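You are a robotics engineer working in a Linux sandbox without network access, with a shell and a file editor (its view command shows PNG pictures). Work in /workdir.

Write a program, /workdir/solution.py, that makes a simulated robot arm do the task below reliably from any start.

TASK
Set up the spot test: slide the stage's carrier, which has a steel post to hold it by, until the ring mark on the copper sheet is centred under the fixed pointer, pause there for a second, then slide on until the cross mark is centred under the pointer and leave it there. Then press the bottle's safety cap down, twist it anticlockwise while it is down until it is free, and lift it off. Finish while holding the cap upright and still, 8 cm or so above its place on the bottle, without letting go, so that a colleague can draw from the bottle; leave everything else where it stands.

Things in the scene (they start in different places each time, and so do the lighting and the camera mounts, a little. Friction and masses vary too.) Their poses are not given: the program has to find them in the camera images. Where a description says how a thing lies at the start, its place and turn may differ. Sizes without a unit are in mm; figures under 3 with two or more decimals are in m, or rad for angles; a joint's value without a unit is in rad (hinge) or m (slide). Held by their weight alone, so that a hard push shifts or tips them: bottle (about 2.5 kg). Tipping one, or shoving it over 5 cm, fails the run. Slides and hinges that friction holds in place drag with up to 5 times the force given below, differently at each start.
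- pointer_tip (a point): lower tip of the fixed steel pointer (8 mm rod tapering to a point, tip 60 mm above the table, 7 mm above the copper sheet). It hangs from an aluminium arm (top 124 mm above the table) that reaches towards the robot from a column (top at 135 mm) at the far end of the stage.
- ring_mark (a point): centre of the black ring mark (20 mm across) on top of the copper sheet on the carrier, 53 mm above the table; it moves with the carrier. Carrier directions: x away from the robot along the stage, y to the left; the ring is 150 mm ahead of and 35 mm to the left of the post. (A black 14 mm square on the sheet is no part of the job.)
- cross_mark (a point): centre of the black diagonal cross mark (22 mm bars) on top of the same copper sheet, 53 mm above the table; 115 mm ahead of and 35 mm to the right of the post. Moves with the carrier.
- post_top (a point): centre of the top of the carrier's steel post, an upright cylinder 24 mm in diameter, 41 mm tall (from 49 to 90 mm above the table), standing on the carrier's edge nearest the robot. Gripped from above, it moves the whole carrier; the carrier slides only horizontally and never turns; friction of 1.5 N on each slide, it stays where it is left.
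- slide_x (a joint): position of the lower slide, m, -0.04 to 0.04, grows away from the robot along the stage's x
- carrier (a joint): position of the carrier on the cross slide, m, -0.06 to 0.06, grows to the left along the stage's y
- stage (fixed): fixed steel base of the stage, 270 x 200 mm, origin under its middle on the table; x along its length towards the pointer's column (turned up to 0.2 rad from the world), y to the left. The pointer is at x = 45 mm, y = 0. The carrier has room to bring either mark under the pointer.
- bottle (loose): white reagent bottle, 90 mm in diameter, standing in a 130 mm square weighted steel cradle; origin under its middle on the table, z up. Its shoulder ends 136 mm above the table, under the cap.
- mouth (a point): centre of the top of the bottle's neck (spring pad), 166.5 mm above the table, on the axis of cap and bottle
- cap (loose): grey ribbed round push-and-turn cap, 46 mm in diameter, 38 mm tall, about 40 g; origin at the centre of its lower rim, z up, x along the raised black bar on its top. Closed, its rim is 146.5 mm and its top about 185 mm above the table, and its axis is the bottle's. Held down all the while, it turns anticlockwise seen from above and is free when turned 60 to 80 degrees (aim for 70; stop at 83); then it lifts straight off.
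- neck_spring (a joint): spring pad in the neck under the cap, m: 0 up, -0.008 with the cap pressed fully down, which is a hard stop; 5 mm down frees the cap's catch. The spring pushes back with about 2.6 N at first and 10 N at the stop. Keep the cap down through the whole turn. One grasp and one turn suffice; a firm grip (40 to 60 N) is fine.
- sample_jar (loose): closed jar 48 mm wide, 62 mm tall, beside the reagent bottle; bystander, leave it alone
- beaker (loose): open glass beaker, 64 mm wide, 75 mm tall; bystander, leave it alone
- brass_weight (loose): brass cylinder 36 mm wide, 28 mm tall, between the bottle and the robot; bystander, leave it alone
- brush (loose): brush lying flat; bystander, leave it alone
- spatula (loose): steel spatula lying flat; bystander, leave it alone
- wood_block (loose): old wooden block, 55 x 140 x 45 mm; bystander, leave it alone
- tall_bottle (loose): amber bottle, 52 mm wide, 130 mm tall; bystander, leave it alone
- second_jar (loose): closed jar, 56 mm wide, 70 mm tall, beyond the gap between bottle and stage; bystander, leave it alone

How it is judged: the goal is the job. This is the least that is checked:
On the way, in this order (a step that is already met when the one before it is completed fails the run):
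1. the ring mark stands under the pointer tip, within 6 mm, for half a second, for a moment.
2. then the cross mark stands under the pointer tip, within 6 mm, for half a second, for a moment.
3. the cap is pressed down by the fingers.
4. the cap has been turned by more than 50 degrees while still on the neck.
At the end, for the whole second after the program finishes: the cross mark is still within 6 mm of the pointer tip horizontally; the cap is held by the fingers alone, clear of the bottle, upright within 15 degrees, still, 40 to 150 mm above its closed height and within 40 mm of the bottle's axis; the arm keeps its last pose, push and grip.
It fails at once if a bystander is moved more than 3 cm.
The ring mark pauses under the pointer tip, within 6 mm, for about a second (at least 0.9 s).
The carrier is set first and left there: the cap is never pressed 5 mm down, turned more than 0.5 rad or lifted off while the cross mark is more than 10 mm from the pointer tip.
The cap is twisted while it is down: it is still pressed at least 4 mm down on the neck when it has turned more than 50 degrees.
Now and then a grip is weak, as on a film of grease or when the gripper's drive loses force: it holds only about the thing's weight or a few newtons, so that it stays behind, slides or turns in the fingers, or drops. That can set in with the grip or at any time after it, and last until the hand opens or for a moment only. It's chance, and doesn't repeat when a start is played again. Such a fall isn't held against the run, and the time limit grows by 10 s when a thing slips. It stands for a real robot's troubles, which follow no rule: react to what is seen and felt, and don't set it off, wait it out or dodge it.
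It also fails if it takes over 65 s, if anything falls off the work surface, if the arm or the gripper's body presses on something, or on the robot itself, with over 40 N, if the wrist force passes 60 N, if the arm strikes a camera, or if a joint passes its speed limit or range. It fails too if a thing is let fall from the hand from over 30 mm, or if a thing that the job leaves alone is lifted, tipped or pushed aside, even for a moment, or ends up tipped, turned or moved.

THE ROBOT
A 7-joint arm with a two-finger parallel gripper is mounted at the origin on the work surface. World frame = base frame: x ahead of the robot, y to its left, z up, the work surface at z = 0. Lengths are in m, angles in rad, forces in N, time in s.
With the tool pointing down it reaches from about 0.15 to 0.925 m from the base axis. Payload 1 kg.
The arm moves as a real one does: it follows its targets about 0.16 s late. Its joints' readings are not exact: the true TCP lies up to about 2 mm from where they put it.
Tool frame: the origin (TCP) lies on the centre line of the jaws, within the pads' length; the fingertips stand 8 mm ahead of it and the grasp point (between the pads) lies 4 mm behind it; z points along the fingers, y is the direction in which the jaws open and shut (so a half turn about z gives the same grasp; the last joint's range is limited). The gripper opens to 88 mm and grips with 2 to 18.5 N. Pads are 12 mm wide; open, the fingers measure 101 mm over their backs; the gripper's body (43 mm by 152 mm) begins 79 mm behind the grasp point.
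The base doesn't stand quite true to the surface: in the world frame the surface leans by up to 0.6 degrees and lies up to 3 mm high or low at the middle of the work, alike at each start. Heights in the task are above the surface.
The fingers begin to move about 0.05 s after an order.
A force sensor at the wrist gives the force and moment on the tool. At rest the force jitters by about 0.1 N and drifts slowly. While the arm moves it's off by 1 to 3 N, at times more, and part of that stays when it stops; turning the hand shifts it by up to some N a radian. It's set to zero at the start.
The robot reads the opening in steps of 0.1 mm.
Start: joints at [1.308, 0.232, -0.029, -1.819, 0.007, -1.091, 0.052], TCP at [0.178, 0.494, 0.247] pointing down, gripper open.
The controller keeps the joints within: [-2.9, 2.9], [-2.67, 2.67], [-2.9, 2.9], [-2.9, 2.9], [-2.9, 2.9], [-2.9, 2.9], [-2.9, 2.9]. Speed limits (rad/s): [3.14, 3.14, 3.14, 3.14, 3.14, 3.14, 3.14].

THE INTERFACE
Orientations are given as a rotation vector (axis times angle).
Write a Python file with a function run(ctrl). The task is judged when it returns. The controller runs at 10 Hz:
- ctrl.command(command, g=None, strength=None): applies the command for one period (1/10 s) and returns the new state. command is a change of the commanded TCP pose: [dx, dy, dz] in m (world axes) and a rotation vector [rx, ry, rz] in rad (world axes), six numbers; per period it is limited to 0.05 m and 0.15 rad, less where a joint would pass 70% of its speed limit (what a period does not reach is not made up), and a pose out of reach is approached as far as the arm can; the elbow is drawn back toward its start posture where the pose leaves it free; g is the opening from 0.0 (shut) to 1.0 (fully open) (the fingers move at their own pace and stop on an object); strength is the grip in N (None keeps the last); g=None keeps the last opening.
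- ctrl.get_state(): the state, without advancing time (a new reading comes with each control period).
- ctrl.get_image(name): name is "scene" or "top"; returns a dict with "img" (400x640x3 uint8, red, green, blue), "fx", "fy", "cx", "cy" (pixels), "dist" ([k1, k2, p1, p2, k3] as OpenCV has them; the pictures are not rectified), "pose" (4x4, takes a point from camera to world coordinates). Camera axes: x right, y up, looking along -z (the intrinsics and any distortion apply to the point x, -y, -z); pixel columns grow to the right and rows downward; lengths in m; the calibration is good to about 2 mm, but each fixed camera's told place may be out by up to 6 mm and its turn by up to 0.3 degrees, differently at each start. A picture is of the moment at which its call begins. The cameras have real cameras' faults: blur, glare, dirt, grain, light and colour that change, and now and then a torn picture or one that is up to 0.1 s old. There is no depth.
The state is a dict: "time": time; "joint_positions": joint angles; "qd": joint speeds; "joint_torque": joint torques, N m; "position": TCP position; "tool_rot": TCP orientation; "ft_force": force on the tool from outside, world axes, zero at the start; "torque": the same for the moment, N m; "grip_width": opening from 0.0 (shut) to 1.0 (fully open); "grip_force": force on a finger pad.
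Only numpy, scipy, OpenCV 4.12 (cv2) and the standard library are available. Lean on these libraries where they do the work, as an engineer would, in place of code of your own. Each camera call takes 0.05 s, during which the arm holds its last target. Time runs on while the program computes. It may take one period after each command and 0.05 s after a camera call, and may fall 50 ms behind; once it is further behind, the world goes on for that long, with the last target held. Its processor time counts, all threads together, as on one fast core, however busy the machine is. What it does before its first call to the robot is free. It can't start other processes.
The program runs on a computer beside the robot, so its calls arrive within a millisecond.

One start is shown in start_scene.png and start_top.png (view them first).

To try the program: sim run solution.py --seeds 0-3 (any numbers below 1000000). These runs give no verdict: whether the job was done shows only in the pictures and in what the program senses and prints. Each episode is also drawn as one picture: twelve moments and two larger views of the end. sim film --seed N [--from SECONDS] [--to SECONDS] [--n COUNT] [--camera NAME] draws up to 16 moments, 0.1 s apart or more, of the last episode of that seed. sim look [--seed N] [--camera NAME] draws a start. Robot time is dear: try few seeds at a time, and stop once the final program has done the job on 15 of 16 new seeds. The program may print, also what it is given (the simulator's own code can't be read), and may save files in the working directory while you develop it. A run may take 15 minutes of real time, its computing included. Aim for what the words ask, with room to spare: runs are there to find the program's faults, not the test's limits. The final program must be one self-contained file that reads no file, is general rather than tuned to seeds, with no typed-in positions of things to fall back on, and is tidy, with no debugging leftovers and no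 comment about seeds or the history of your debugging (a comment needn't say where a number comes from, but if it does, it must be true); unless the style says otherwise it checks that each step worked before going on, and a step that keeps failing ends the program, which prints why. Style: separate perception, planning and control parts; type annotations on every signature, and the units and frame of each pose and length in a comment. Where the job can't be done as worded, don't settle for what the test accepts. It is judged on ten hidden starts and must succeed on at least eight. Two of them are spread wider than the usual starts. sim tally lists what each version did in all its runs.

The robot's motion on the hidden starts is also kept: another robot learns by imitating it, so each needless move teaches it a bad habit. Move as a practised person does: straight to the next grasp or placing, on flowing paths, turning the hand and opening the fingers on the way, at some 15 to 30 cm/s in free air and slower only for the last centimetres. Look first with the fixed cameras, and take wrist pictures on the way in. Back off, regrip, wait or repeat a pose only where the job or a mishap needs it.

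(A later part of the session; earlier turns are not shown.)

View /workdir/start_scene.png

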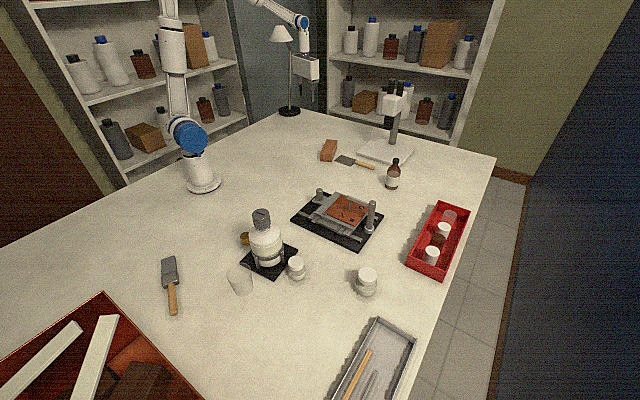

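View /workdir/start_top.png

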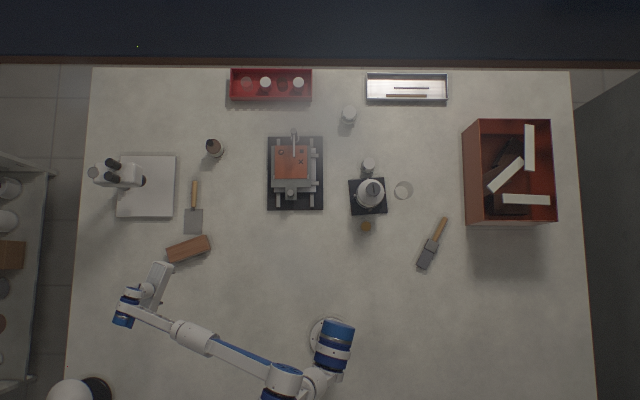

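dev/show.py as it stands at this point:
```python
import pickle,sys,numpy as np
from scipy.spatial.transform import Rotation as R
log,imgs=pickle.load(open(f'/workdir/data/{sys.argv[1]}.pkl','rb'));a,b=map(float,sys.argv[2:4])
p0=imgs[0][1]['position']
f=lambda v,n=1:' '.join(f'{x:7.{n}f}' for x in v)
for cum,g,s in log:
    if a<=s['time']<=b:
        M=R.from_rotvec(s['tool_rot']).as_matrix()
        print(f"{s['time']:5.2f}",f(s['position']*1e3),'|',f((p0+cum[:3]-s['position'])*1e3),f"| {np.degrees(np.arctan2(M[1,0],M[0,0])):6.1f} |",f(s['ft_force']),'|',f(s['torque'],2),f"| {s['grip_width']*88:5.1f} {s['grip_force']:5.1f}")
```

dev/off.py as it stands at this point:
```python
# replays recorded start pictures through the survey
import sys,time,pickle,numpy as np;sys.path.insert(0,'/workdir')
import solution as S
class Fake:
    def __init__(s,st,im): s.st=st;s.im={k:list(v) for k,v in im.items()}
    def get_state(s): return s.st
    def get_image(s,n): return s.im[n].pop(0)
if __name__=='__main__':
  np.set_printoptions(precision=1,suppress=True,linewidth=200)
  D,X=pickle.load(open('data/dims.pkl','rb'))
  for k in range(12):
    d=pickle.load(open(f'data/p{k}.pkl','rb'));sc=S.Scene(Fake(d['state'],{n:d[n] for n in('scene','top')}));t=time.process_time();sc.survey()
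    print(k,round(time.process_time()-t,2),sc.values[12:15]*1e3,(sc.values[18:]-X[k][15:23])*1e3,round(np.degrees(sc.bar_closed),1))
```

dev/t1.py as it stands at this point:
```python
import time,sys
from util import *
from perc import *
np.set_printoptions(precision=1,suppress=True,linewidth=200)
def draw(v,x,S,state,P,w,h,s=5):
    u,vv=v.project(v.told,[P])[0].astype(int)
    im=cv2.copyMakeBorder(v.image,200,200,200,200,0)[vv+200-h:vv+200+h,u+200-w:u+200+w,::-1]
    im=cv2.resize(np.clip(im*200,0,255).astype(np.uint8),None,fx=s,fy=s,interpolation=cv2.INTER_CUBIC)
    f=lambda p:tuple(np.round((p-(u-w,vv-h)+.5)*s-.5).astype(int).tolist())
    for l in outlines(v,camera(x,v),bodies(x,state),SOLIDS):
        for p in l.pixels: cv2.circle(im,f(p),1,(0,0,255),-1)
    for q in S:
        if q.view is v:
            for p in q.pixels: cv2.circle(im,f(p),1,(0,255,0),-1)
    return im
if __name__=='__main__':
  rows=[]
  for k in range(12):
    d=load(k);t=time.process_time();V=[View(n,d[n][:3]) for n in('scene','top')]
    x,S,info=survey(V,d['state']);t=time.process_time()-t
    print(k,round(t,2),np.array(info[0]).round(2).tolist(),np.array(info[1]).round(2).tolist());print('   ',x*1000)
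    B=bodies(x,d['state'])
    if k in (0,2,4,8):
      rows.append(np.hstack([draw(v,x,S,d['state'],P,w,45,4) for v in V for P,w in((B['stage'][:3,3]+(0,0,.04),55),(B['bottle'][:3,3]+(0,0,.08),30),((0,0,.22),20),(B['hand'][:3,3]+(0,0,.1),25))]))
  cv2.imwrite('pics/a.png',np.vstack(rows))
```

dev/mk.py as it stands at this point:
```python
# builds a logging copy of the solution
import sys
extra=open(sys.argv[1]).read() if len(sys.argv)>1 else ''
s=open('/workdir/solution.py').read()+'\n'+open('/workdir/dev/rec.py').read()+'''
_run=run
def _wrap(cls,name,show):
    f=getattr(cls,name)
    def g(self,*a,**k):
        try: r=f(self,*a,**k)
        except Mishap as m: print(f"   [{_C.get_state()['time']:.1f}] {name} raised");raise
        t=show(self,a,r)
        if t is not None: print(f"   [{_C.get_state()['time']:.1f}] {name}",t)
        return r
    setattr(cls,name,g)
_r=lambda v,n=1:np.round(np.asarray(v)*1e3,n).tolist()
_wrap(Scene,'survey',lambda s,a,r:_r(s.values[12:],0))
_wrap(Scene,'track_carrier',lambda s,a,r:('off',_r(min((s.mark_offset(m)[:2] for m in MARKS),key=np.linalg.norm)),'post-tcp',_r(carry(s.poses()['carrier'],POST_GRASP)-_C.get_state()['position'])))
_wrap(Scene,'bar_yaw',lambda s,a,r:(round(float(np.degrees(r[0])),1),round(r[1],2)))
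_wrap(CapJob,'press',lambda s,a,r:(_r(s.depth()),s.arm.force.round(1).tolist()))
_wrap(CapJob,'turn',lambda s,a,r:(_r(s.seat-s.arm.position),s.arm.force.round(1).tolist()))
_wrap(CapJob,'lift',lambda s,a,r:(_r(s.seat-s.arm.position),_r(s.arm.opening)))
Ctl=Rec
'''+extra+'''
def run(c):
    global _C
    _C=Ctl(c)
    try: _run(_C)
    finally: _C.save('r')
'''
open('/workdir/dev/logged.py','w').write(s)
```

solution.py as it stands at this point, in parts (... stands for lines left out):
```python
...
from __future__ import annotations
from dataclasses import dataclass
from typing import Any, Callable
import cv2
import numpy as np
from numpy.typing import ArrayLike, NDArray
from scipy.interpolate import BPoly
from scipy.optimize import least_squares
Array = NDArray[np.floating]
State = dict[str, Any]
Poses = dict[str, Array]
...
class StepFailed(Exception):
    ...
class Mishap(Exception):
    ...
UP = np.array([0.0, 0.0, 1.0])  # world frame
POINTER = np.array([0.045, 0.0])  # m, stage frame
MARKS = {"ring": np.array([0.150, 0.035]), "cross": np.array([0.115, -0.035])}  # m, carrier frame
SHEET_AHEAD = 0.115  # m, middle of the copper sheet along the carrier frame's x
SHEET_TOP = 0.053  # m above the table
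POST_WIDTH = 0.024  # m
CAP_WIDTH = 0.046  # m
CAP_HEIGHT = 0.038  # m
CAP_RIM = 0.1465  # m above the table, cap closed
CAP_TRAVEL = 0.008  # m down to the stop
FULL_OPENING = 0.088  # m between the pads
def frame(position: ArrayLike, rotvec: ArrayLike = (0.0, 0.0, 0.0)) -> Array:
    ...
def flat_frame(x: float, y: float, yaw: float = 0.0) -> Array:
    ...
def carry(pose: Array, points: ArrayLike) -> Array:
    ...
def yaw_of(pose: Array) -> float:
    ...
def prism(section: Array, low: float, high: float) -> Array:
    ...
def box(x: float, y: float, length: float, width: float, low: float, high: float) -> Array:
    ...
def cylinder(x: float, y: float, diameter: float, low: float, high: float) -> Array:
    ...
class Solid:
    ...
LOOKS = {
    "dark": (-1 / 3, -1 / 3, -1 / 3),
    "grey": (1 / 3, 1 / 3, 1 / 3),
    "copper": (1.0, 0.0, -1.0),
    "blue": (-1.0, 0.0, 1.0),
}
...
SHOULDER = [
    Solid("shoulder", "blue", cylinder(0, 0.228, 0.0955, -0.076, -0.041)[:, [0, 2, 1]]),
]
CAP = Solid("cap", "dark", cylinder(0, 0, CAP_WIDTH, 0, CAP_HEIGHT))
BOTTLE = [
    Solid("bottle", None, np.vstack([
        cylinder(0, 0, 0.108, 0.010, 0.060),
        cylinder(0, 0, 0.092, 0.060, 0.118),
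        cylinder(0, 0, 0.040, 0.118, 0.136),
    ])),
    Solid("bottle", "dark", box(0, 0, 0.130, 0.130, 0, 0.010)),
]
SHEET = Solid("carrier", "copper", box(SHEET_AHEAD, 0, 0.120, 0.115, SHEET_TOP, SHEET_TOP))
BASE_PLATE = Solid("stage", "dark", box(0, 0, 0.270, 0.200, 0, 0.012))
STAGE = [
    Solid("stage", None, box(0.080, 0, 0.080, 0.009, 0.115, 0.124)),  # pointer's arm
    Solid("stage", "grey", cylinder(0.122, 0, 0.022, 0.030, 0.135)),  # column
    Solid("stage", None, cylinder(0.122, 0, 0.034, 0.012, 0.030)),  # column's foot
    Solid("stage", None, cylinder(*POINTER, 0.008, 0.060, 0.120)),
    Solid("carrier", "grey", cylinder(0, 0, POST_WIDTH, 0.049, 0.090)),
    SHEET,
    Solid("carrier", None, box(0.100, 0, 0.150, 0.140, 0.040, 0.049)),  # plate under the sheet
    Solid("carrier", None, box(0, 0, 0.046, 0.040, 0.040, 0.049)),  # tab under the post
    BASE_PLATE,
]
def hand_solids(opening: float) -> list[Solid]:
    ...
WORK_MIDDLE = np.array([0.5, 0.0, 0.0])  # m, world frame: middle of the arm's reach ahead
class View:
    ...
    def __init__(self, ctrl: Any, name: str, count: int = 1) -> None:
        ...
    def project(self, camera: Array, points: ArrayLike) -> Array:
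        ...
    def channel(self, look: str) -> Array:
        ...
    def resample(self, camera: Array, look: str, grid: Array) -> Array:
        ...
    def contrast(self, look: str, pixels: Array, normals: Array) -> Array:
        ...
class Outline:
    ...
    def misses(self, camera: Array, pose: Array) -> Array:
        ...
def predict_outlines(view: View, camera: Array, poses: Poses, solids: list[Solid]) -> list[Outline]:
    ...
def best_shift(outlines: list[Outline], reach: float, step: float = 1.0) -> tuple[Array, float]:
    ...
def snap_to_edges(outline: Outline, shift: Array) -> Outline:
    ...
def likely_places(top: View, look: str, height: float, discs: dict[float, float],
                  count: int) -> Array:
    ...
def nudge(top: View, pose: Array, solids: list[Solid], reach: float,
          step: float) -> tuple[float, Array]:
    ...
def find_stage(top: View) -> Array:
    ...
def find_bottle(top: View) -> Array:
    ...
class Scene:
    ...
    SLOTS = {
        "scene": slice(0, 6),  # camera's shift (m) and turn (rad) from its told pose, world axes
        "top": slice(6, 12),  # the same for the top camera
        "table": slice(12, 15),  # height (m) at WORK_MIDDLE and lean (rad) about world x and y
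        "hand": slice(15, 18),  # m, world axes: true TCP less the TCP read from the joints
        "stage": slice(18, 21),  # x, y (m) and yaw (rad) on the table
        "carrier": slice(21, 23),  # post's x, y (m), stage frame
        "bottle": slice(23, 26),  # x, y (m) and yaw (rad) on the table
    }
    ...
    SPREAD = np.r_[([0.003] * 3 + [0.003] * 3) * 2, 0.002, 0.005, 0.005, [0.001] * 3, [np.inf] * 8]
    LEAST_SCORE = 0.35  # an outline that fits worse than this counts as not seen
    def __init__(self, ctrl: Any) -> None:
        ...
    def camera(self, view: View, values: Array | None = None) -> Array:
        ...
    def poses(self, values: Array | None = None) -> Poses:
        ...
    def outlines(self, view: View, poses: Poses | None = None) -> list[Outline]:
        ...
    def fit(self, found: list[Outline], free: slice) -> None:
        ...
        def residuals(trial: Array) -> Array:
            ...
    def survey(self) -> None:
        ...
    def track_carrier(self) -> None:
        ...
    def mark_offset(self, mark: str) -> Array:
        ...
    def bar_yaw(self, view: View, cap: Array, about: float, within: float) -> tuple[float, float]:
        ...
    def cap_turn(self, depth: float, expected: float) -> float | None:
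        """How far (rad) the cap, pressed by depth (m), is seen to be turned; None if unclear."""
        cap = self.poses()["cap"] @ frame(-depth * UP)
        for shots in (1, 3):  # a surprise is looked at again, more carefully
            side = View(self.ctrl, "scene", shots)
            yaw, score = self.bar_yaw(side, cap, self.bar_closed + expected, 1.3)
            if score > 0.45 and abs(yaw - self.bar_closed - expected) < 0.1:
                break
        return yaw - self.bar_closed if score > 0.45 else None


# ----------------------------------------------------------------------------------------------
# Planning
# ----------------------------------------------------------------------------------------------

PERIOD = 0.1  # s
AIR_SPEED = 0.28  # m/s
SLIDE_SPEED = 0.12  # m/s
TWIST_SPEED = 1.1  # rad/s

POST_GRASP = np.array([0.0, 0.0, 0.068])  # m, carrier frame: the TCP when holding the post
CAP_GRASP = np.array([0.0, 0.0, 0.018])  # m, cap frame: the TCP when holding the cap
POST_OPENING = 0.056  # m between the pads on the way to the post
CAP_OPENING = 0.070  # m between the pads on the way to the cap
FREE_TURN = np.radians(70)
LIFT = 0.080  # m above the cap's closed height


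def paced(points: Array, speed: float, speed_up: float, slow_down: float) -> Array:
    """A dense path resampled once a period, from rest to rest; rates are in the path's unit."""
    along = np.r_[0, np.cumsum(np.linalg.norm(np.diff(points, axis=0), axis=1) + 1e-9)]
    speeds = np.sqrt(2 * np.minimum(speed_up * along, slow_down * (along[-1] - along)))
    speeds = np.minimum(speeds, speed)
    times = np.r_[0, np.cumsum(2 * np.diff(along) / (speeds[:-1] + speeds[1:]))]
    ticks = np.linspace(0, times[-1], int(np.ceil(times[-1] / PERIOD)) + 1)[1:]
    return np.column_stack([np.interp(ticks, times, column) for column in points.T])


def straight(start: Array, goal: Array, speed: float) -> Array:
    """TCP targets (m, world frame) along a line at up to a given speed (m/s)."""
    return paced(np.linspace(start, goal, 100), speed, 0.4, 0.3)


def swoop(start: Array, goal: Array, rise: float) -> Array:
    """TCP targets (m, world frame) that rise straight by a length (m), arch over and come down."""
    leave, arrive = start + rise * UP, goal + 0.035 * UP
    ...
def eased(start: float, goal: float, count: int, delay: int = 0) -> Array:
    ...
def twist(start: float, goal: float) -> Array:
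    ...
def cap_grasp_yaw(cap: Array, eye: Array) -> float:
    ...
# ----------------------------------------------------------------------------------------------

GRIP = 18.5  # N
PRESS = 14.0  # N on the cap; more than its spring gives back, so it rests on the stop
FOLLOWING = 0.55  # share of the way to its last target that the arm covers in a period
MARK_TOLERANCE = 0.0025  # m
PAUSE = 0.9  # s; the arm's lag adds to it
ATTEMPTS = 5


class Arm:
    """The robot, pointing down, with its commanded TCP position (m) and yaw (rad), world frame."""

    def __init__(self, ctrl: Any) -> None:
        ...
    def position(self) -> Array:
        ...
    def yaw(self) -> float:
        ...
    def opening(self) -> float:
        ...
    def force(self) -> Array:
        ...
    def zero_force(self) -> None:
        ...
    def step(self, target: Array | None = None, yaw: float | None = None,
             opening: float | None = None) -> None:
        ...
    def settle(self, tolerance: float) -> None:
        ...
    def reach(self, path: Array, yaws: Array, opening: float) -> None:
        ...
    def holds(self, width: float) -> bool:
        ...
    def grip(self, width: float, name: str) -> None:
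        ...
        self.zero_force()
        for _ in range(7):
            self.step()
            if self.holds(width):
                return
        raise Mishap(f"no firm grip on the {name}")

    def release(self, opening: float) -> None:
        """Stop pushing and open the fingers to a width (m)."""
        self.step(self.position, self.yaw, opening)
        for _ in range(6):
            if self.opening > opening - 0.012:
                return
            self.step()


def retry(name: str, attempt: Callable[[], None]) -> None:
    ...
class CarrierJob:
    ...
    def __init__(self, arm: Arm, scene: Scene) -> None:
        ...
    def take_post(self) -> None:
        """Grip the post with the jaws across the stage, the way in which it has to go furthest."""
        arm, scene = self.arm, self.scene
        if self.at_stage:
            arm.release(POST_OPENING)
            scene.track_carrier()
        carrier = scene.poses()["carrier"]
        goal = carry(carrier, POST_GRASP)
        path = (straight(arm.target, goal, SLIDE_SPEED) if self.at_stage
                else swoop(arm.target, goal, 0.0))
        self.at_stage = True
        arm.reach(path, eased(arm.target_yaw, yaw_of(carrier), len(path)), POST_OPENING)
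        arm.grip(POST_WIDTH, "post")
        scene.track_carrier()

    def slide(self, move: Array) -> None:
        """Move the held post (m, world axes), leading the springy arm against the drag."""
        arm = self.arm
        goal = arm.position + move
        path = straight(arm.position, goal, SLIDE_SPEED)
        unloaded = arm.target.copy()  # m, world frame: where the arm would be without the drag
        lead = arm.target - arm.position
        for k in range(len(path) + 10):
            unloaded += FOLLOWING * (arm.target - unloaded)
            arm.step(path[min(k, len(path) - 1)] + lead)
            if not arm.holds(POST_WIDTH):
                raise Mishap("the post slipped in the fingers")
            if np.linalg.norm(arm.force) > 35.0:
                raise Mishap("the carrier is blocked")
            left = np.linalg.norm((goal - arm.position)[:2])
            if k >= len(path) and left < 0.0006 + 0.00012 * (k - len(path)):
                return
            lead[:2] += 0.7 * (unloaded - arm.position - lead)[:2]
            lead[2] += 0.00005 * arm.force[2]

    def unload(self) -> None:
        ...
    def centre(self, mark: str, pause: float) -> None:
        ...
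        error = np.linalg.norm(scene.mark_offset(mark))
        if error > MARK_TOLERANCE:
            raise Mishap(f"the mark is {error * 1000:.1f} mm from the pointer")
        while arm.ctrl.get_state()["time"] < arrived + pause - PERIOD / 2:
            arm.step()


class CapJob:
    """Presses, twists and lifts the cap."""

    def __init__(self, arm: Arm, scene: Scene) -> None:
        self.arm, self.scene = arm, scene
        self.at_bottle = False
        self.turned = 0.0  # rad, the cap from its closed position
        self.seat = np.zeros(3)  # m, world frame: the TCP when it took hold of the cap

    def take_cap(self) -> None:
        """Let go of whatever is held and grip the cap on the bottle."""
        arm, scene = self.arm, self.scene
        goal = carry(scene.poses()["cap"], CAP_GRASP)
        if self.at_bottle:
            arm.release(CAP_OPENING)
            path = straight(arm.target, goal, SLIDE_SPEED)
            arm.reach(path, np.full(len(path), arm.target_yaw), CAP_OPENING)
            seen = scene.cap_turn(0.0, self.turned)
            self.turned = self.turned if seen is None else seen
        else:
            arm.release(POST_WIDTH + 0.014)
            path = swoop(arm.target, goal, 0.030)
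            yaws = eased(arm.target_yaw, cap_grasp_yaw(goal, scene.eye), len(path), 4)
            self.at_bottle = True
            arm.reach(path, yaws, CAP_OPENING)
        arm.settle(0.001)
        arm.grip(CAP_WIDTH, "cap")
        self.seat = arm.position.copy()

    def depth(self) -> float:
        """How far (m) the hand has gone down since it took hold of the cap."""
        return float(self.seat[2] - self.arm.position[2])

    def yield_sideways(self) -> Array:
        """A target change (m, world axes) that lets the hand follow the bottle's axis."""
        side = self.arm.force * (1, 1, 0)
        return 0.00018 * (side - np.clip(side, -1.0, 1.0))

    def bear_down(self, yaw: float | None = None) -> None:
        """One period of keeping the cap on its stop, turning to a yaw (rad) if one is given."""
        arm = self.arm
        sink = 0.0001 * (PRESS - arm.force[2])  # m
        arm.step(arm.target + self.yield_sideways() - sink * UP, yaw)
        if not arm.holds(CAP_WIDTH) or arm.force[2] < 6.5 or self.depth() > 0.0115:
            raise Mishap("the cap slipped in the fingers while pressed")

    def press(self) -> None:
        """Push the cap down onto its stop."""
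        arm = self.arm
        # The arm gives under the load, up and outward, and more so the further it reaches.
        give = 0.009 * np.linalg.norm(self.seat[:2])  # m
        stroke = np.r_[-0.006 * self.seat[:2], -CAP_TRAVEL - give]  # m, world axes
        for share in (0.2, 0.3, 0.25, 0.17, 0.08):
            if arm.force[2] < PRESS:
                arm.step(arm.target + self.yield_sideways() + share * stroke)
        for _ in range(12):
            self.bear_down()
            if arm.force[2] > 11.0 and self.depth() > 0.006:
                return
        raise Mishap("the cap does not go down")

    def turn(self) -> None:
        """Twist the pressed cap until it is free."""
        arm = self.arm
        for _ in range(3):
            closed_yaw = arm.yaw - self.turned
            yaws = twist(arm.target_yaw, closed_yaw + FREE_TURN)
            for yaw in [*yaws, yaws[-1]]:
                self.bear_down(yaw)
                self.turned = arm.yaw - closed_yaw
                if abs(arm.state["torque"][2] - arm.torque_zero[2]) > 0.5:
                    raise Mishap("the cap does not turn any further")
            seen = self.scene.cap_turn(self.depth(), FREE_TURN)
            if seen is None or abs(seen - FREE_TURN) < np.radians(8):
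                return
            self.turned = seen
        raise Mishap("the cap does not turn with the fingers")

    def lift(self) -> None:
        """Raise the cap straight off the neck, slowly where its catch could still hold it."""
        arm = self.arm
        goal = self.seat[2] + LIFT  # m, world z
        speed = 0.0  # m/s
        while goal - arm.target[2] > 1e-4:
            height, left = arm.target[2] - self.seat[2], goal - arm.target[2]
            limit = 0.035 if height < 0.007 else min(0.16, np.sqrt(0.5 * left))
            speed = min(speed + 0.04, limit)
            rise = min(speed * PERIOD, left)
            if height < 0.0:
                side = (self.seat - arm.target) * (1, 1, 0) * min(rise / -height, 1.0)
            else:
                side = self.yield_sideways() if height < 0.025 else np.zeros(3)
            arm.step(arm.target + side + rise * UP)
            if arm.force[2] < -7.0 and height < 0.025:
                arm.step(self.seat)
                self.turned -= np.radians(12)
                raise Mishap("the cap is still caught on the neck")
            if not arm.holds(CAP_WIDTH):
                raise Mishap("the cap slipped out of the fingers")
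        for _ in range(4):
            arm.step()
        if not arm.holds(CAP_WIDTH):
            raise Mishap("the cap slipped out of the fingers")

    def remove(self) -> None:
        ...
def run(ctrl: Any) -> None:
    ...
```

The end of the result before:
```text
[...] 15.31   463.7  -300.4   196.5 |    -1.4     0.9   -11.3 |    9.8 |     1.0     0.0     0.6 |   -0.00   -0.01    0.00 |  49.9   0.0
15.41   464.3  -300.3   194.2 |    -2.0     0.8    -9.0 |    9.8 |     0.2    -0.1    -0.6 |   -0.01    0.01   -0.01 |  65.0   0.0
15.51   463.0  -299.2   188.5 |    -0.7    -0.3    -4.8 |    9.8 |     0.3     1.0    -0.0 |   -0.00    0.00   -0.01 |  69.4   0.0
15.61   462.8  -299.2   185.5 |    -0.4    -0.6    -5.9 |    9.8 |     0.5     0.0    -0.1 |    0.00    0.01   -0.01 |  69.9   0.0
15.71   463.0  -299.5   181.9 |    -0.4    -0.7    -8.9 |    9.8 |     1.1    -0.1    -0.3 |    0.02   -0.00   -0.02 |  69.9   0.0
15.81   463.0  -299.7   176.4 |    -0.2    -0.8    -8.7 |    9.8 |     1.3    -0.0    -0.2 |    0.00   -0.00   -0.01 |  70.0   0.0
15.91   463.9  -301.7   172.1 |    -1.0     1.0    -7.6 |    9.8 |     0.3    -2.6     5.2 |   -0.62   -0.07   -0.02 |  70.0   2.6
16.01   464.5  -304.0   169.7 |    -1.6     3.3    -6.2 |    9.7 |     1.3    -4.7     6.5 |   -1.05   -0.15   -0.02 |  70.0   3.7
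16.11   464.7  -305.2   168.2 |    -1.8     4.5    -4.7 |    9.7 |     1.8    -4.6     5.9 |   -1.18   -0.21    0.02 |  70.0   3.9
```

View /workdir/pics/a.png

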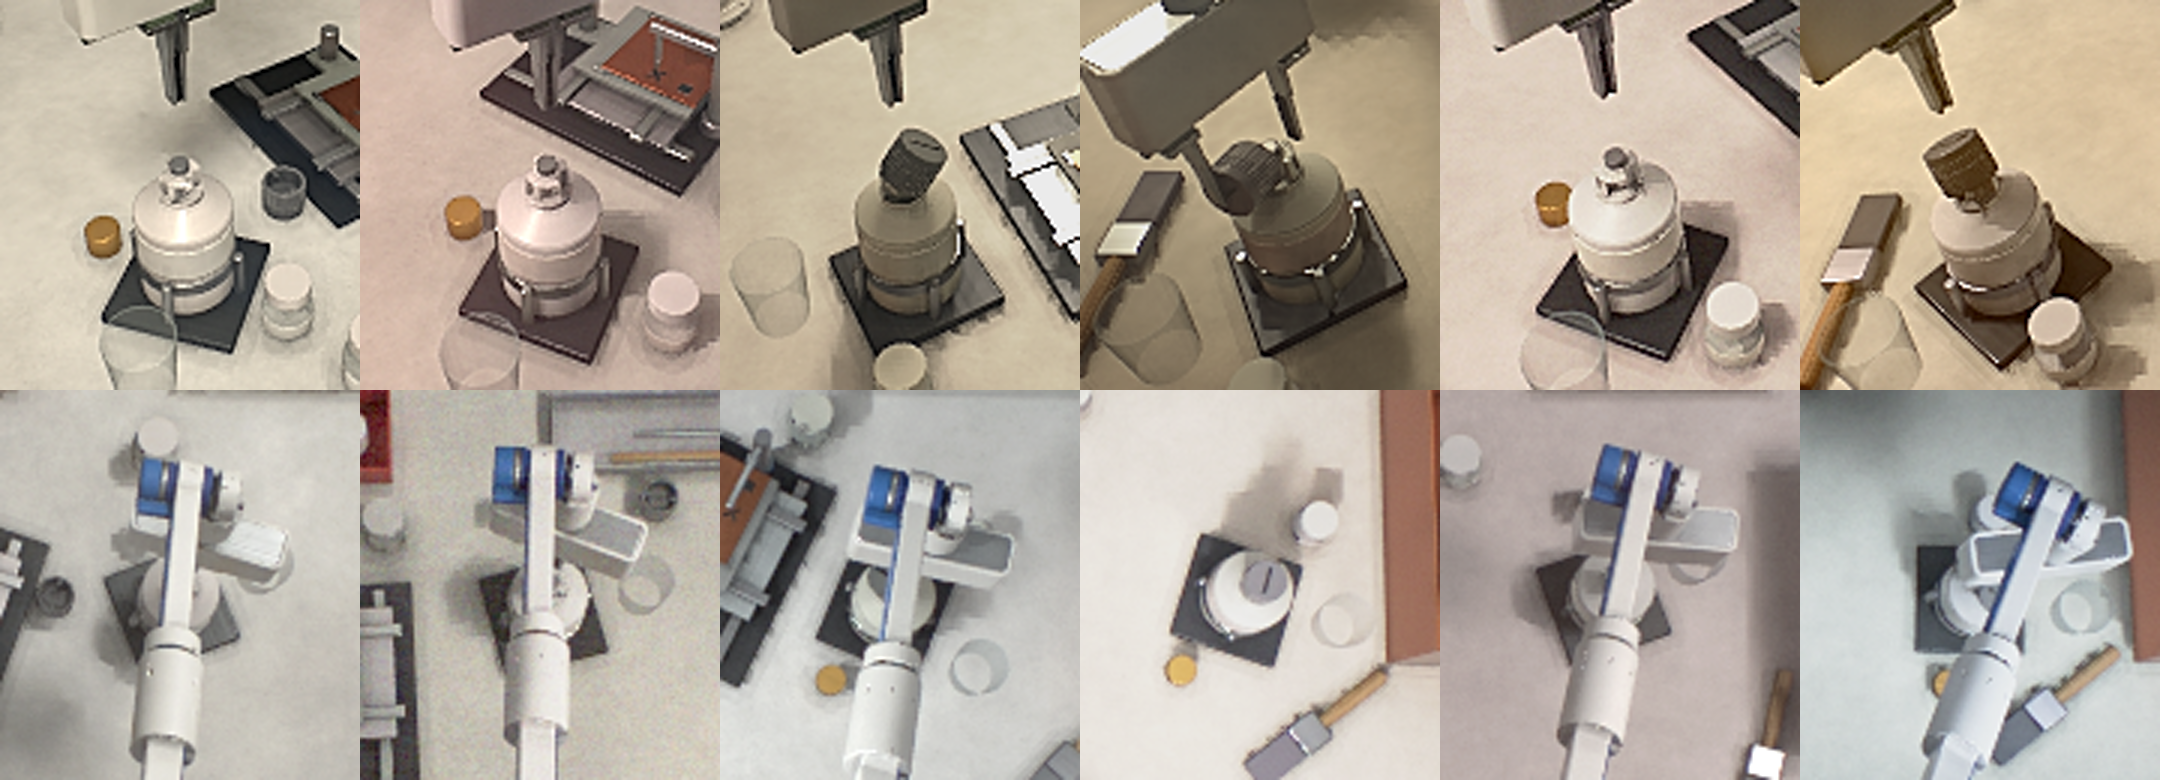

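```bash
cd /workdir; python3 dev/show.py r307 5.9 8.5; cat > dev/t3.py <<'E'
from off import *
import cv2
from solution import *
from t1 import crop
T=[]
for f in 'r307 r296 r925 r807 r569 e0'.split():
    log,imgs=pickle.load(open(f'data/{f}.pkl','rb'))
    c=Fake(imgs[0][1],{n:[i[2] for i in imgs[:6] if i[0]==n] for n in('scene','top')});sc=Scene(c);sc.survey()
    c.st=imgs[-1][1];c.im={'scene':[i[2] for i in imgs if i[0]=='scene'][-3:] if f!='e0' else [imgs[12+4][2]]*3}
    if f=='e0': c.st=imgs[16][1]
    v=View(c,'scene',3);P=sc.poses();cam=sc.camera(v);hand=hand_solids(c.st['grip_width']*.088)
    t=time.process_time();res=[]
    mid=P['cap']@frame((0,0,.019))
    for tilt in (0,.15,.3,.45):
      for d in (np.arange(0,6.28,.524) if tilt else [0]):
        for rho in ((.004,.009,.014) if tilt else [0]):
          for dz in((.003,.008,.013) if tilt else [0]):
            pose=mid@flat_frame(0,0,d)@frame((rho,0,dz),(0,tilt,0))@frame((0,0,-.019))
            o=predict_outlines(v,cam,{'cap':pose},[CAP]);res.append((round(best_shift(o,0)[1],2),tilt,round(d,1),rho,dz,o))
    print(f,'seated',res[0][0],[r[:5] for r in sorted(res,key=lambda r:-r[0])[:4]],time.process_time()-t)
    o=max(res,key=lambda r:r[0])[5][0];u,w=o.pixels.mean(0).astype(int)
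    im=cv2.resize(np.clip(v.image[w-25:w+25,u-25:u+25,::-1]*200,0,255).astype(np.uint8),None,fx=6,fy=6,interpolation=2)
    for p in o.pixels: cv2.circle(im,tuple(((p-(u-25,w-25)+.5)*6).astype(int).tolist()),1,(0,0,255),-1)
    T.append(im)
cv2.imwrite('pics/a.png',np.hstack(T))
E
OMP_NUM_THREADS=1 python3 dev/t3.py
```

View /workdir/pics/a.png

```text
 5.92   436.7   165.5    63.6 |     1.8     1.3    -0.1 |  -19.0 |     2.3    -1.8     2.4 |   -0.22   -0.34   -0.00 |  23.7  18.5
 6.03   436.7   165.6    63.5 |     6.0     5.4     0.1 |  -19.0 |     1.0    -2.8     3.5 |   -0.49   -0.17    0.00 |  23.7  18.5
 6.12   437.6   167.9    63.5 |    12.8    10.6     0.3 |  -19.1 |    -4.9    -2.5     6.9 |   -0.28    0.74    0.02 |  23.7  18.5
 6.22   442.6   174.6    63.5 |    17.8    12.7     0.6 |  -19.0 |    -5.5    -2.1     8.0 |   -0.22    0.96    0.01 |  23.7  18.5
 6.33   450.8   182.2    63.6 |    18.7    12.7     1.0 |  -19.0 |    -6.1    -1.6     7.2 |   -0.22    0.93   -0.01 |  23.7  18.5
 6.42   459.7   190.1    63.6 |    18.4    12.6     1.3 |  -19.0 |    -5.3    -3.1     6.1 |   -0.20    0.91   -0.02 |  23.7  18.5
 6.53   468.1   197.9    63.7 |    17.2    11.7     1.6 |  -19.0 |    -4.8    -1.7     3.7 |   -0.18    0.89   -0.04 |  23.7  18.5
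 6.62   475.7   205.1    63.7 |    15.0     9.5     1.7 |  -19.0 |    -5.3    -2.0     3.2 |   -0.16    0.83   -0.03 |  23.7  18.5
 6.72   481.7   211.2    63.7 |    12.4     6.5     1.8 |  -18.9 |    -5.2    -2.0     2.9 |   -0.13    0.78   -0.04 |  23.7  18.5
 6.83   485.8   215.8    63.7 |     9.8     2.9     1.9 |  -18.9 |    -4.8    -0.8     1.9 |   -0.09    0.75   -0.08 |  23.7  18.5
 6.92   488.3   218.2    63.8 |     7.9     0.3     2.0 |  -18.9 |    -4.9    -1.0     0.6 |   -0.05    0.78   -0.10 |  23.7  18.5
 7.03   490.3   218.9    63.8 |     6.3    -0.3     1.9 |  -18.9 |    -5.2    -1.0    -1.2 |   -0.05    0.76   -0.09 |  23.7  18.5
 7.12   492.0   218.7    63.9 |     4.6     0.1     1.8 |  -18.9 |    -4.3    -1.1    -4.0 |   -0.05    0.77   -0.09 |  23.7  18.5
 7.22   493.0   218.6    63.9 |     3.2     0.8     1.6 |  -18.9 |    -4.4    -1.6    -5.9 |   -0.06    0.76   -0.06 |  23.7  18.5
 7.33   493.5   218.9    63.9 |     2.1     1.0     1.2 |  -18.9 |    -4.6    -1.7    -6.5 |   -0.08    0.79   -0.04 |  23.7  18.5
 7.42   494.0   219.5    63.9 |     1.0     0.7     0.9 |  -18.9 |    -4.5    -1.5    -6.2 |   -0.12    0.81   -0.04 |  23.7  18.5
 7.53   494.4   220.1    63.9 |    -0.2     0.1     0.6 |  -18.9 |    -4.8    -1.1    -5.1 |   -0.15    0.82   -0.04 |  23.7  18.5
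 7.62   494.7   220.7    63.9 |    -1.4    -0.7     0.2 |  -18.9 |    -4.1    -1.5    -8.0 |   -0.20    0.79   -0.02 |  23.7  18.5
 7.72   494.7   220.7    64.0 |    -2.2    -1.1    -0.2 |  -18.9 |    -2.3    -1.0   -10.1 |   -0.18    0.48   -0.04 |  23.7  18.5
 7.83   494.7   220.7    64.0 |    -3.0    -1.2    -0.8 |  -18.9 |    -0.1    -0.6   -11.9 |   -0.13    0.12   -0.03 |  23.7  18.5
 7.92   494.7   220.7    64.0 |    -1.2    -0.5    -0.3 |  -18.9 |     1.9     0.1   -13.1 |   -0.12   -0.16   -0.01 |  23.7  18.5
 8.03   494.7   220.7    64.0 |     0.0    -0.0     0.0 |  -18.9 |     1.8     0.3   -11.8 |   -0.07   -0.18   -0.01 |  23.7  18.5
 8.18   495.8   221.0    65.5 |    -1.1    -0.3    -1.5 |  -19.0 |    -0.2    -0.2     1.0 |    0.01   -0.02   -0.02 |  27.7   0.0
 8.28   498.3   222.0    67.9 |    -3.7    -1.3    -1.1 |  -19.0 |    -0.0    -0.6     0.6 |    0.01   -0.01   -0.01 |  40.6   0.0
 8.38   497.2   221.9    69.3 |    -2.6    -1.2     6.1 |  -19.0 |    -0.3    -0.7    -0.1 |    0.02   -0.00   -0.02 |  58.1   0.0
 8.47   495.4   221.2    74.4 |    -0.8    -0.5    15.4 |  -19.0 |     0.6    -1.0     0.2 |    0.01   -0.00   -0.03 |  68.5   0.0
r307 seated 0.12 [(0.3, 0.15, np.float64(0.5), 0.014, 0.013), (0.28, 0.3, np.float64(0.5), 0.014, 0.013), (0.27, 0.15, np.float64(1.0), 0.014, 0.008), (0.27, 0.15, np.float64(5.2), 0.014, 0.003)] 0.06564782499999999
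r296 seated 0.12 [(0.24, 0.15, np.float64(1.6), 0.014, 0.013), (0.23, 0.15, np.float64(1.0), 0.014, 0.013), (0.2, 0.3, np.float64(1.0), 0.014, 0.013), (0.19, 0.3, np.float64(1.6), 0.014, 0.013)] 0.065965045
r925 seated 0.2 [(0.81, 0.45, np.float64(0.5), 0.014, 0.003), (0.77, 0.3, np.float64(0.5), 0.014, 0.003), (0.74, 0.45, np.float64(0.5), 0.014, 0.008), (0.74, 0.45, np.float64(1.0), 0.014, 0.003)] 0.06657323599999998
r807 seated 0.18 [(0.27, 0.15, np.float64(5.8), 0.014, 0.003), (0.27, 0.45, np.float64(4.7), 0.014, 0.008), (0.26, 0.3, np.float64(5.8), 0.014, 0.013), (0.25, 0.15, np.float64(5.8), 0.009, 0.008)] 0.06802024600000012
r569 seated 0.79 [(0.85, 0.45, np.float64(3.1), 0.004, 0.003), (0.83, 0.15, np.float64(3.7), 0.004, 0.003), (0.83, 0.15, np.float64(4.2), 0.004, 0.003), (0.83, 0.15, np.float64(5.2), 0.004, 0.003)] 0.06756667599999977
e0 seated 0.76 [(0.95, 0.15, np.float64(5.2), 0.009, 0.003), (0.93, 0.15, np.float64(5.2), 0.014, 0.008), (0.93, 0.3, np.float64(5.2), 0.009, 0.003), (0.91, 0.3, np.float64(5.2), 0.014, 0.008)] 0.06664479499999931
```

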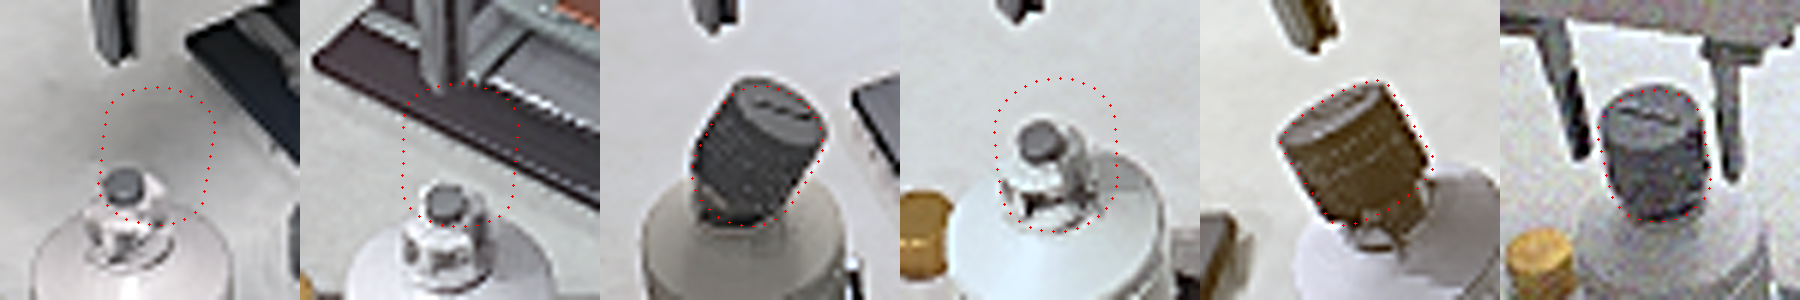

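```bash
cd /workdir; python3 - <<'E'
s=open('solution.py').read()
s=s.replace('''            lead[2] += 0.00005 * arm.force[2]
''','''            if k < len(path) - 3:  # any later, easing the vertical load would shift the carrier
                lead[2] += 0.00005 * arm.force[2]
''')
s=s.replace('''        return yaw - self.bar_closed if score > 0.45 else None

''','''        return yaw - self.bar_closed if score > 0.45 else None

    def match_cap(self, candidates: list[Array], shots: int) -> Array:
        """Score (to 1) of each of some world poses of the cap in the scene camera's picture."""
        side = View(self.ctrl, "scene", shots)
        poses = self.poses()
        solids = [*hand_solids(self.ctrl.get_state()["grip_width"] * FULL_OPENING), CAP]
        scores = []
        for cap in candidates:
            outlines = predict_outlines(side, self.camera(side), {**poses, "cap": cap}, solids)
            scores.append(best_shift([o for o in outlines if o.solid is CAP], 0.5, 0.5)[1])
        return np.array(scores)

    def cap_has_sagged(self) -> bool:
        """Whether the lifted cap is seen to hang lower in the fingers than it was gripped."""
        sags = np.arange(-0.003, 0.028, 0.003)  # m
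        rim = self.ctrl.get_state()["position"] - CAP_GRASP  # m, world frame
        for shots in (1, 3):
            scores = self.match_cap([frame(rim - sag * UP) for sag in sags], shots)
            if scores[sags > 0.007].max() < scores[sags < 0.004].max() + 0.1:
                return False
        return True

    def cap_lean(self) -> Array | None:
        """How a fallen cap sits on the neck: its middle's offset (m, world axes); None if gone."""
        seated = self.poses()["cap"]
        pivot = frame(-0.008 * UP)  # cap frame: a leaning cap is tipped about this point
        candidates = [seated] + [
            seated @ pivot @ flat_frame(0, 0, way) @ frame(0.005 * UP, (0, tilt, 0))
            @ np.linalg.inv(pivot)
            for tilt in (0.3, 0.45) for way in np.arange(0, 2 * np.pi, np.pi / 8)]
        scores = self.match_cap(candidates, 3)
        if scores.max() < 0.45:
            return None
        middle = CAP_HEIGHT / 2 * UP
        return (carry(candidates[scores.argmax()], middle) - carry(seated, middle)) * (1, 1, 0)

''')
a=s.index("class CapJob");b=s.index("    def depth(self)")
s=s[:a]+'''class CapJob:
    """Presses, twists and lifts the cap."""

    def __init__(self, arm: Arm, scene: Scene) -> None:
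        self.arm, self.scene = arm, scene
        self.at_bottle = False
        self.free = False  # whether the twist has been completed
        self.turned = 0.0  # rad, the cap from its closed position
        self.seat = np.zeros(3)  # m, world frame: the TCP when it took hold of the cap

    def approach(self, goal: Array) -> None:
        """Let go of the post and bring the open hand to the cap (m, world frame)."""
        arm = self.arm
        arm.release(CAP_OPENING, POST_WIDTH + 0.012)
        path = swoop(arm.target, goal, 0.030)
        yaws = eased(arm.target_yaw, cap_grasp_yaw(goal, self.scene.eye), len(path), 4)
        self.at_bottle = True
        arm.reach(path, yaws, CAP_OPENING)

    def reopen(self, goal: Array) -> None:
        """Open the hand round the cap (m, world frame) and see how far that has been turned."""
        arm = self.arm
        arm.release(CAP_OPENING, CAP_WIDTH + 0.012)
        path = straight(arm.target, goal, SLIDE_SPEED)
        arm.reach(path, np.full(len(path), arm.target_yaw), CAP_OPENING)
        seen = self.scene.cap_turn(0.0, self.turned)
        if seen is not None and abs(seen - self.turned) > TURN_TOLERANCE / 2:
            self.turned, self.free = seen, False

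    def fetch(self, goal: Array) -> None:
        """Go back for a cap that fell on the neck (m, world frame), the jaws across its lean."""
        arm = self.arm
        above = goal + 0.050 * UP
        arm.step(np.r_[above[:2], max(arm.position[2], above[2])], opening=FULL_OPENING)
        arm.settle(0.002)
        lean = self.scene.cap_lean()
        if lean is None:
            raise StepFailed("the cap slipped out of the fingers and fell off the bottle")
        yaw = arm.target_yaw
        if np.linalg.norm(lean) > 0.001:
            yaw += (np.arctan2(lean[1], lean[0]) - yaw) % np.pi - np.pi / 2
        for turning in twist(arm.target_yaw, yaw):
            arm.step(np.r_[(goal + lean)[:2], arm.target[2]], turning)
        path = straight(arm.target, goal + lean / 2, SLIDE_SPEED)
        path[:-3, :2] = (goal + lean)[:2]
        arm.reach(path, np.full(len(path), yaw), FULL_OPENING)

    def take_cap(self) -> None:
        """Grip the cap on the bottle, from wherever the last step or mishap has left the hand."""
        arm = self.arm
        goal = carry(self.scene.poses()["cap"], CAP_GRASP)
        if not self.at_bottle:
            self.approach(goal)
        elif self.free and arm.position[2] > goal[2] + 0.015:
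            self.fetch(goal)
        else:
            self.reopen(goal)
        arm.settle(0.001)
        arm.grip(CAP_WIDTH, "cap")
        self.seat = arm.position.copy()

'''+s[b:]
s=s.replace('''            if seen is None or abs(seen - FREE_TURN) < np.radians(8):
                return
''','''            if seen is None or abs(seen - FREE_TURN) < TURN_TOLERANCE:
                self.free = True
                return
''')
s=s.replace("ATTEMPTS = 5","TURN_TOLERANCE = np.radians(8)\nATTEMPTS = 5")
a=s.index("                self.turned -= np.radians(12)");b=s.index("def run(")
s=s[:a]+'''                self.turned, self.free = self.turned - np.radians(12), False
                raise Mishap("the cap is still caught on the neck")
            self.check_hold()
        arm.settle(0.001)
        sagged = self.scene.cap_has_sagged()
        arm.step()
        self.check_hold(sagged)

    def check_hold(self, sagged: bool = False) -> None:
        """Raise a mishap if the lifted cap is gone or loose; a loose one is first set back."""
        arm = self.arm
        if arm.holds(CAP_WIDTH) and not sagged:
            return
        for target in straight(arm.position, self.seat, AIR_SPEED):
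            if arm.opening < CAP_WIDTH - 0.003:
                raise Mishap("the cap slipped out of the fingers")
            if arm.force[2] > 8.0:
                break
            arm.step(target)
        else:
            arm.settle(0.002)
        raise Mishap("the grip on the cap gave way, so it was set back on the neck")

    def remove(self) -> None:
        """One attempt to take the cap off, going on from however far it has been turned."""
        self.take_cap()
        if not self.free:
            self.press()
            self.turn()
        self.lift()


'''+s[b:]
s=s.replace('''    def release(self, opening: float) -> None:
        """Stop pushing and open the fingers to a width (m)."""''','''    def release(self, opening: float, clear: float) -> None:
        """Stop pushing, open the fingers to a width (m) and wait until they pass another (m)."""''').replace("if self.opening > opening - 0.012:","if self.opening > clear:").replace("arm.release(POST_OPENING)","arm.release(POST_OPENING, POST_WIDTH + 0.020)")
open('solution.py','w').write(s)
s=open('dev/mk.py').read()
s=s.replace("Ctl=Rec\n","_wrap(Scene,'match_cap',lambda s,a,r:r.round(2).tolist())\n_wrap(Scene,'cap_lean',lambda s,a,r:_r(r) if r is not None else 'none')\nCtl=Rec\n")
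s=s.replace("    try: _run(_C)\n","""    try:
        _run(_C)
        _C.get_image('scene');_C.get_image('top')
""")
open('dev/mk.py','w').write(s)
E
cat > dev/x_weak.py <<'E'
class Ctl(Rec):
    # test only: weakens the grip, or lets go for a moment, at chosen points of the job
    weak=False;done=False
    def command(s,cmd,g=None,strength=None):
        st=s.c.get_state();w=st['grip_width']*88;z=st['position'][2]
        mode=MODES['%03d'%(int(s.imgs[0][2]['pose'][0,3]*1e8)%1000)]
        held=st['grip_force']>10;cap=held and abs(w-45.5)<1
        if not s.done:
            if mode[0]=='air' and cap and z>mode[1]: s.weak=s.done=True
            if mode[0]=='post' and held and w<30 and st['time']>mode[1]: s.weak=s.done=True
            if mode[0]=='turn' and cap and s.cum[5]>mode[1] and st['ft_force'][2]>9: s.weak=s.done=True
            if mode[0]=='drop' and cap and z>mode[1]:
                s.done=True;Rec.command(s,cmd*0,g=47/88);Rec.command(s,cmd*0);Rec.command(s,cmd*0);Rec.command(s,cmd*0,g=0.);return Rec.command(s,cmd*0)
            if s.done: print('   inject',mode,round(st['time'],1))
        if g is not None and g>.3: s.weak=False
        return Rec.command(s,cmd,g,2. if s.weak else strength)
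MODES={'273':('air',.18),'307':('air',.238),'296':('post',6.9),'925':('drop',.18),'807':('turn',-1.85),'569':('drop',.195)}
E
python3 dev/mk.py dev/x_weak.py; sim run dev/logged.py --seeds 15-20 | grep -v drawn
```

```text
seed 15: ran (21.62 s, 0.57 s of it while the program computed)
  peaks (forces smoothed over 0.04 s; joint_speed as a share of its limit): {'wrist_N': 15.42, 'joint_speed': 0.32}
  printed:
       [0.8] bar_yaw (2.8, 0.94)
       [0.8] survey [-4.0, 0.0, -3.0, 0.0, 0.0, 1.0, 548.0, 166.0, -331.0, -84.0, -9.0, 567.0, -121.0, 379.0]
       [3.9] track_carrier ('off', [-28.5, -18.9], 'post-tcp', [0.7, 2.1, 0.4])
       [5.1] track_carrier ('off', [-0.4, -0.1], 'post-tcp', [0.9, 2.1, 0.4])
       [8.0] track_carrier ('off', [-1.4, -0.2], 'post-tcp', [0.7, 2.1, 0.3])
       [11.9] press (8.3, [-1.1, 0.9, 14.2])
       [13.5] bar_yaw (70.5, 0.81)
       [13.5] turn ([0.9, 0.5, 8.4], [-1.2, -0.1, 13.4])
       [15.1] match_cap [0.91, 0.9, 0.88, 0.57, 0.12, 0.09, 0.1, 0.12, 0.1, 0.06, 0.05]
       inject ('air', 0.238) 15.1
       [16.4] lift raised
    taking off the cap: the grip on the cap gave way, so it was set back on the neck
       [16.9] bar_yaw (79.4, 0.88)
       [17.1] bar_yaw (79.4, 0.86)
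       [18.0] press (8.1, [-0.9, 0.3, 12.7])
       [18.6] bar_yaw (72.2, 0.86)
       [18.6] turn ([-1.0, 0.7, 8.1], [0.3, -0.6, 14.1])
       [20.1] match_cap [0.94, 0.94, 0.87, 0.51, 0.14, 0.12, 0.14, 0.15, 0.13, 0.09, 0.1]
       [20.2] lift ([-0.0, -0.2, -79.9], 45.5)
    Done: the cross is under the pointer and the cap is held above the bottle.
    saved r 307
seed 16: ran (17.61 s, 0.56 s of it while the program computed)
  peaks (forces smoothed over 0.04 s; joint_speed as a share of its limit): {'wrist_N': 14.33, 'joint_speed': 0.31}
  printed:
       [0.9] bar_yaw (1.1, 0.95)
       [0.9] survey [-4.0, -1.0, -2.0, 0.0, 0.0, 1.0, 578.0, 146.0, 22.0, -82.0, -19.0, 670.0, -112.0, 241.0]
       [4.1] track_carrier ('off', [-23.0, -16.9], 'post-tcp', [-0.1, 1.1, 0.4])
       [5.5] track_carrier ('off', [-0.4, -0.6], 'post-tcp', [0.0, 1.1, 0.4])
       inject ('post', 6.9) 7.0
    centring the cross: the post slipped in the fingers
       [7.3] track_carrier ('off', [3.7, 8.5], 'post-tcp', [-1.5, -2.9, -1.0])
       [8.0] track_carrier ('off', [3.9, 8.1], 'post-tcp', [-0.4, 1.0, -0.2])
       [9.0] track_carrier ('off', [-0.2, 0.2], 'post-tcp', [-0.1, 1.1, -0.2])
       [12.9] press (8.1, [-1.0, 0.8, 12.1])
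       [14.5] bar_yaw (70.5, 0.76)
       [14.5] turn ([1.8, 0.3, 8.2], [-1.6, -0.1, 13.1])
       [16.1] match_cap [0.39, 0.37, 0.23, 0.13, 0.1, 0.05, 0.08, 0.03, 0.08, -0.01, -0.08]
       [16.2] lift ([1.1, -0.1, -80.0], 45.4)
    Done: the cross is under the pointer and the cap is held above the bottle.
    saved r 296
seed 17: ran (17.27 s, 0.53 s of it while the program computed)
  peaks (forces smoothed over 0.04 s; joint_speed as a share of its limit): {'wrist_N': 14.48, 'joint_speed': 0.32}
  printed:
       [0.8] bar_yaw (1.1, 0.95)
       [0.8] survey [-2.0, 1.0, -3.0, 0.0, 0.0, 0.0, 632.0, 50.0, -445.0, -110.0, 9.0, 565.0, -157.0, -383.0]
       [4.3] track_carrier ('off', [-14.8, -42.5], 'post-tcp', [1.1, 1.6, 0.5])
       [5.8] track_carrier ('off', [-0.6, -0.7], 'post-tcp', [1.5, 1.6, 0.5])
       [8.3] track_carrier ('off', [0.5, 0.2], 'post-tcp', [1.3, 1.7, 0.5])
       [12.0] press (7.9, [-2.3, -0.1, 12.0])
       [13.5] bar_yaw (68.8, 0.64)
       [13.5] turn ([1.2, 0.2, 7.9], [-1.6, -0.1, 13.6])
       [15.0] lift raised
    taking off the cap: the cap slipped out of the fingers
       [15.9] match_cap [0.22, 0.31, 0.29, 0.16, 0.04, -0.0, 0.03, 0.03, 0.02, 0.01, 0.02, -0.03, 0.07, 0.17, 0.24, 0.31, 0.26, 0.34, 0.33, 0.22, 0.02, 0.03, 0.08, 0.03, -0.03, -0.05, -0.07, -0.03, 0.08, 0.27, 0.29, 0.29, 0.27]
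       [15.9] cap_lean none
    Stopped: the cap slipped out of the fingers and fell off the bottle
    saved r 925
seed 18: ran (19.85 s, 0.55 s of it while the program computed)
  peaks (forces smoothed over 0.04 s; joint_speed as a share of its limit): {'wrist_N': 16.4, 'joint_speed': 0.32}
  printed:
       [0.8] bar_yaw (1.1, 0.94)
       [0.8] survey [-2.0, -5.0, -4.0, -0.0, 0.0, 0.0, 564.0, 176.0, -329.0, -57.0, 21.0, 463.0, -301.0, -304.0]
       [4.0] track_carrier ('off', [-8.0, 16.5], 'post-tcp', [-0.0, 0.5, 0.5])
       [5.8] track_carrier ('off', [-0.5, -0.5], 'post-tcp', [0.4, 0.6, 0.6])
       [8.2] track_carrier ('off', [0.7, 0.5], 'post-tcp', [-0.1, 0.5, 0.5])
       [12.8] press (8.2, [-2.8, 1.4, 14.8])
       [14.3] bar_yaw (65.4, 0.88)
       [14.3] turn ([-0.6, -0.4, 8.2], [-1.2, 1.2, 14.4])
       inject ('air', 0.18) 15.2
       [16.1] lift raised
    taking off the cap: the grip on the cap gave way, so it was set back on the neck
       [16.7] bar_yaw (69.2, 0.9)
       [18.4] match_cap [0.66, 0.79, 0.82, 0.81, 0.56, 0.1, 0.29, 0.3, 0.26, 0.04, 0.03]
       [18.4] lift ([-0.1, -0.5, -79.9], 45.5)
    Done: the cross is under the pointer and the cap is held above the bottle.
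    saved r 273
seed 19: ran (25.06 s, 0.66 s of it while the program computed)
  peaks (forces smoothed over 0.04 s; joint_speed as a share of its limit): {'wrist_N': 23.01, 'joint_speed': 0.31}
  printed:
       [0.9] bar_yaw (-0.6, 0.96)
       [0.9] survey [-4.0, -2.0, -1.0, -0.0, -0.0, 0.0, 523.0, 130.0, -191.0, -103.0, 33.0, 580.0, -214.0, 337.0]
       [3.8] track_carrier ('off', [32.6, -5.0], 'post-tcp', [0.3, 2.0, 0.3])
       [5.6] track_carrier ('off', [-0.8, -0.8], 'post-tcp', [0.7, 2.1, 0.3])
       [8.0] track_carrier ('off', [1.0, 0.1], 'post-tcp', [0.5, 2.2, 0.2])
       [12.2] press (8.2, [-2.0, -0.5, 12.5])
       inject ('turn', -1.85) 13.0
       [13.1] turn raised
    taking off the cap: the cap slipped in the fingers while pressed
       [13.9] bar_yaw (41.1, 0.61)
       [14.1] bar_yaw (41.1, 0.62)
       [16.2] press raised
    taking off the cap: the cap does not go down
       [16.9] bar_yaw (40.5, 0.61)
       [17.9] press raised
    taking off the cap: the cap slipped in the fingers while pressed
       [18.6] bar_yaw (40.5, 0.57)
       [20.9] press raised
    taking off the cap: the cap does not go down
       [21.6] bar_yaw (38.8, 0.62)
       [23.7] press raised
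    taking off the cap: the cap does not go down
    Stopped: taking off the cap failed 5 times
    saved r 807
seed 20: ran (27.82 s, 0.87 s of it while the program computed)
  peaks (forces smoothed over 0.04 s; joint_speed as a share of its limit): {'wrist_N': 16.64, 'joint_speed': 0.33}
  printed:
       [0.9] bar_yaw (-4.1, 0.94)
       [0.9] survey [-2.0, -2.0, -3.0, 0.0, 0.0, 0.0, 554.0, 210.0, -286.0, -96.0, -16.0, 467.0, -284.0, -40.0]
       [3.9] track_carrier ('off', [-14.4, -16.9], 'post-tcp', [0.4, 1.1, 0.4])
       [5.2] track_carrier ('off', [-0.5, -0.3], 'post-tcp', [0.5, 1.2, 0.4])
       [7.7] track_carrier ('off', [0.6, -0.2], 'post-tcp', [0.3, 0.9, 0.4])
       [12.2] press (8.2, [-2.6, 0.8, 15.0])
       [13.8] bar_yaw (67.1, 0.94)
       [13.8] turn ([-1.6, -1.7, 8.1], [0.0, 1.9, 14.2])
       [15.3] lift raised
    taking off the cap: the cap slipped out of the fingers
       [15.6] match_cap [0.8, 0.81, 0.68, 0.58, 0.48, 0.34, 0.55, 0.58, 0.59, 0.44, 0.35, 0.3, 0.31, 0.34, 0.37, 0.48, 0.76, 0.59, 0.51, 0.45, 0.27, 0.26, 0.34, 0.71, 0.76, 0.35, 0.2, 0.2, 0.2, 0.15, 0.3, 0.4, 0.61]
       [15.6] cap_lean [8.0, -0.3, 0.0]
    taking off the cap: no firm grip on the cap
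       [20.2] bar_yaw (2.2, 0.29)
       [20.4] bar_yaw (-1.2, 0.24)
    taking off the cap: no firm grip on the cap
       [22.5] bar_yaw (127.7, 0.28)
       [22.7] bar_yaw (132.9, 0.29)
    taking off the cap: no firm grip on the cap
       [24.8] bar_yaw (5.7, 0.29)
       [25.0] bar_yaw (2.2, 0.28)
    taking off the cap: no firm grip on the cap
    Stopped: taking off the cap failed 5 times
    saved r 569
6 run
```

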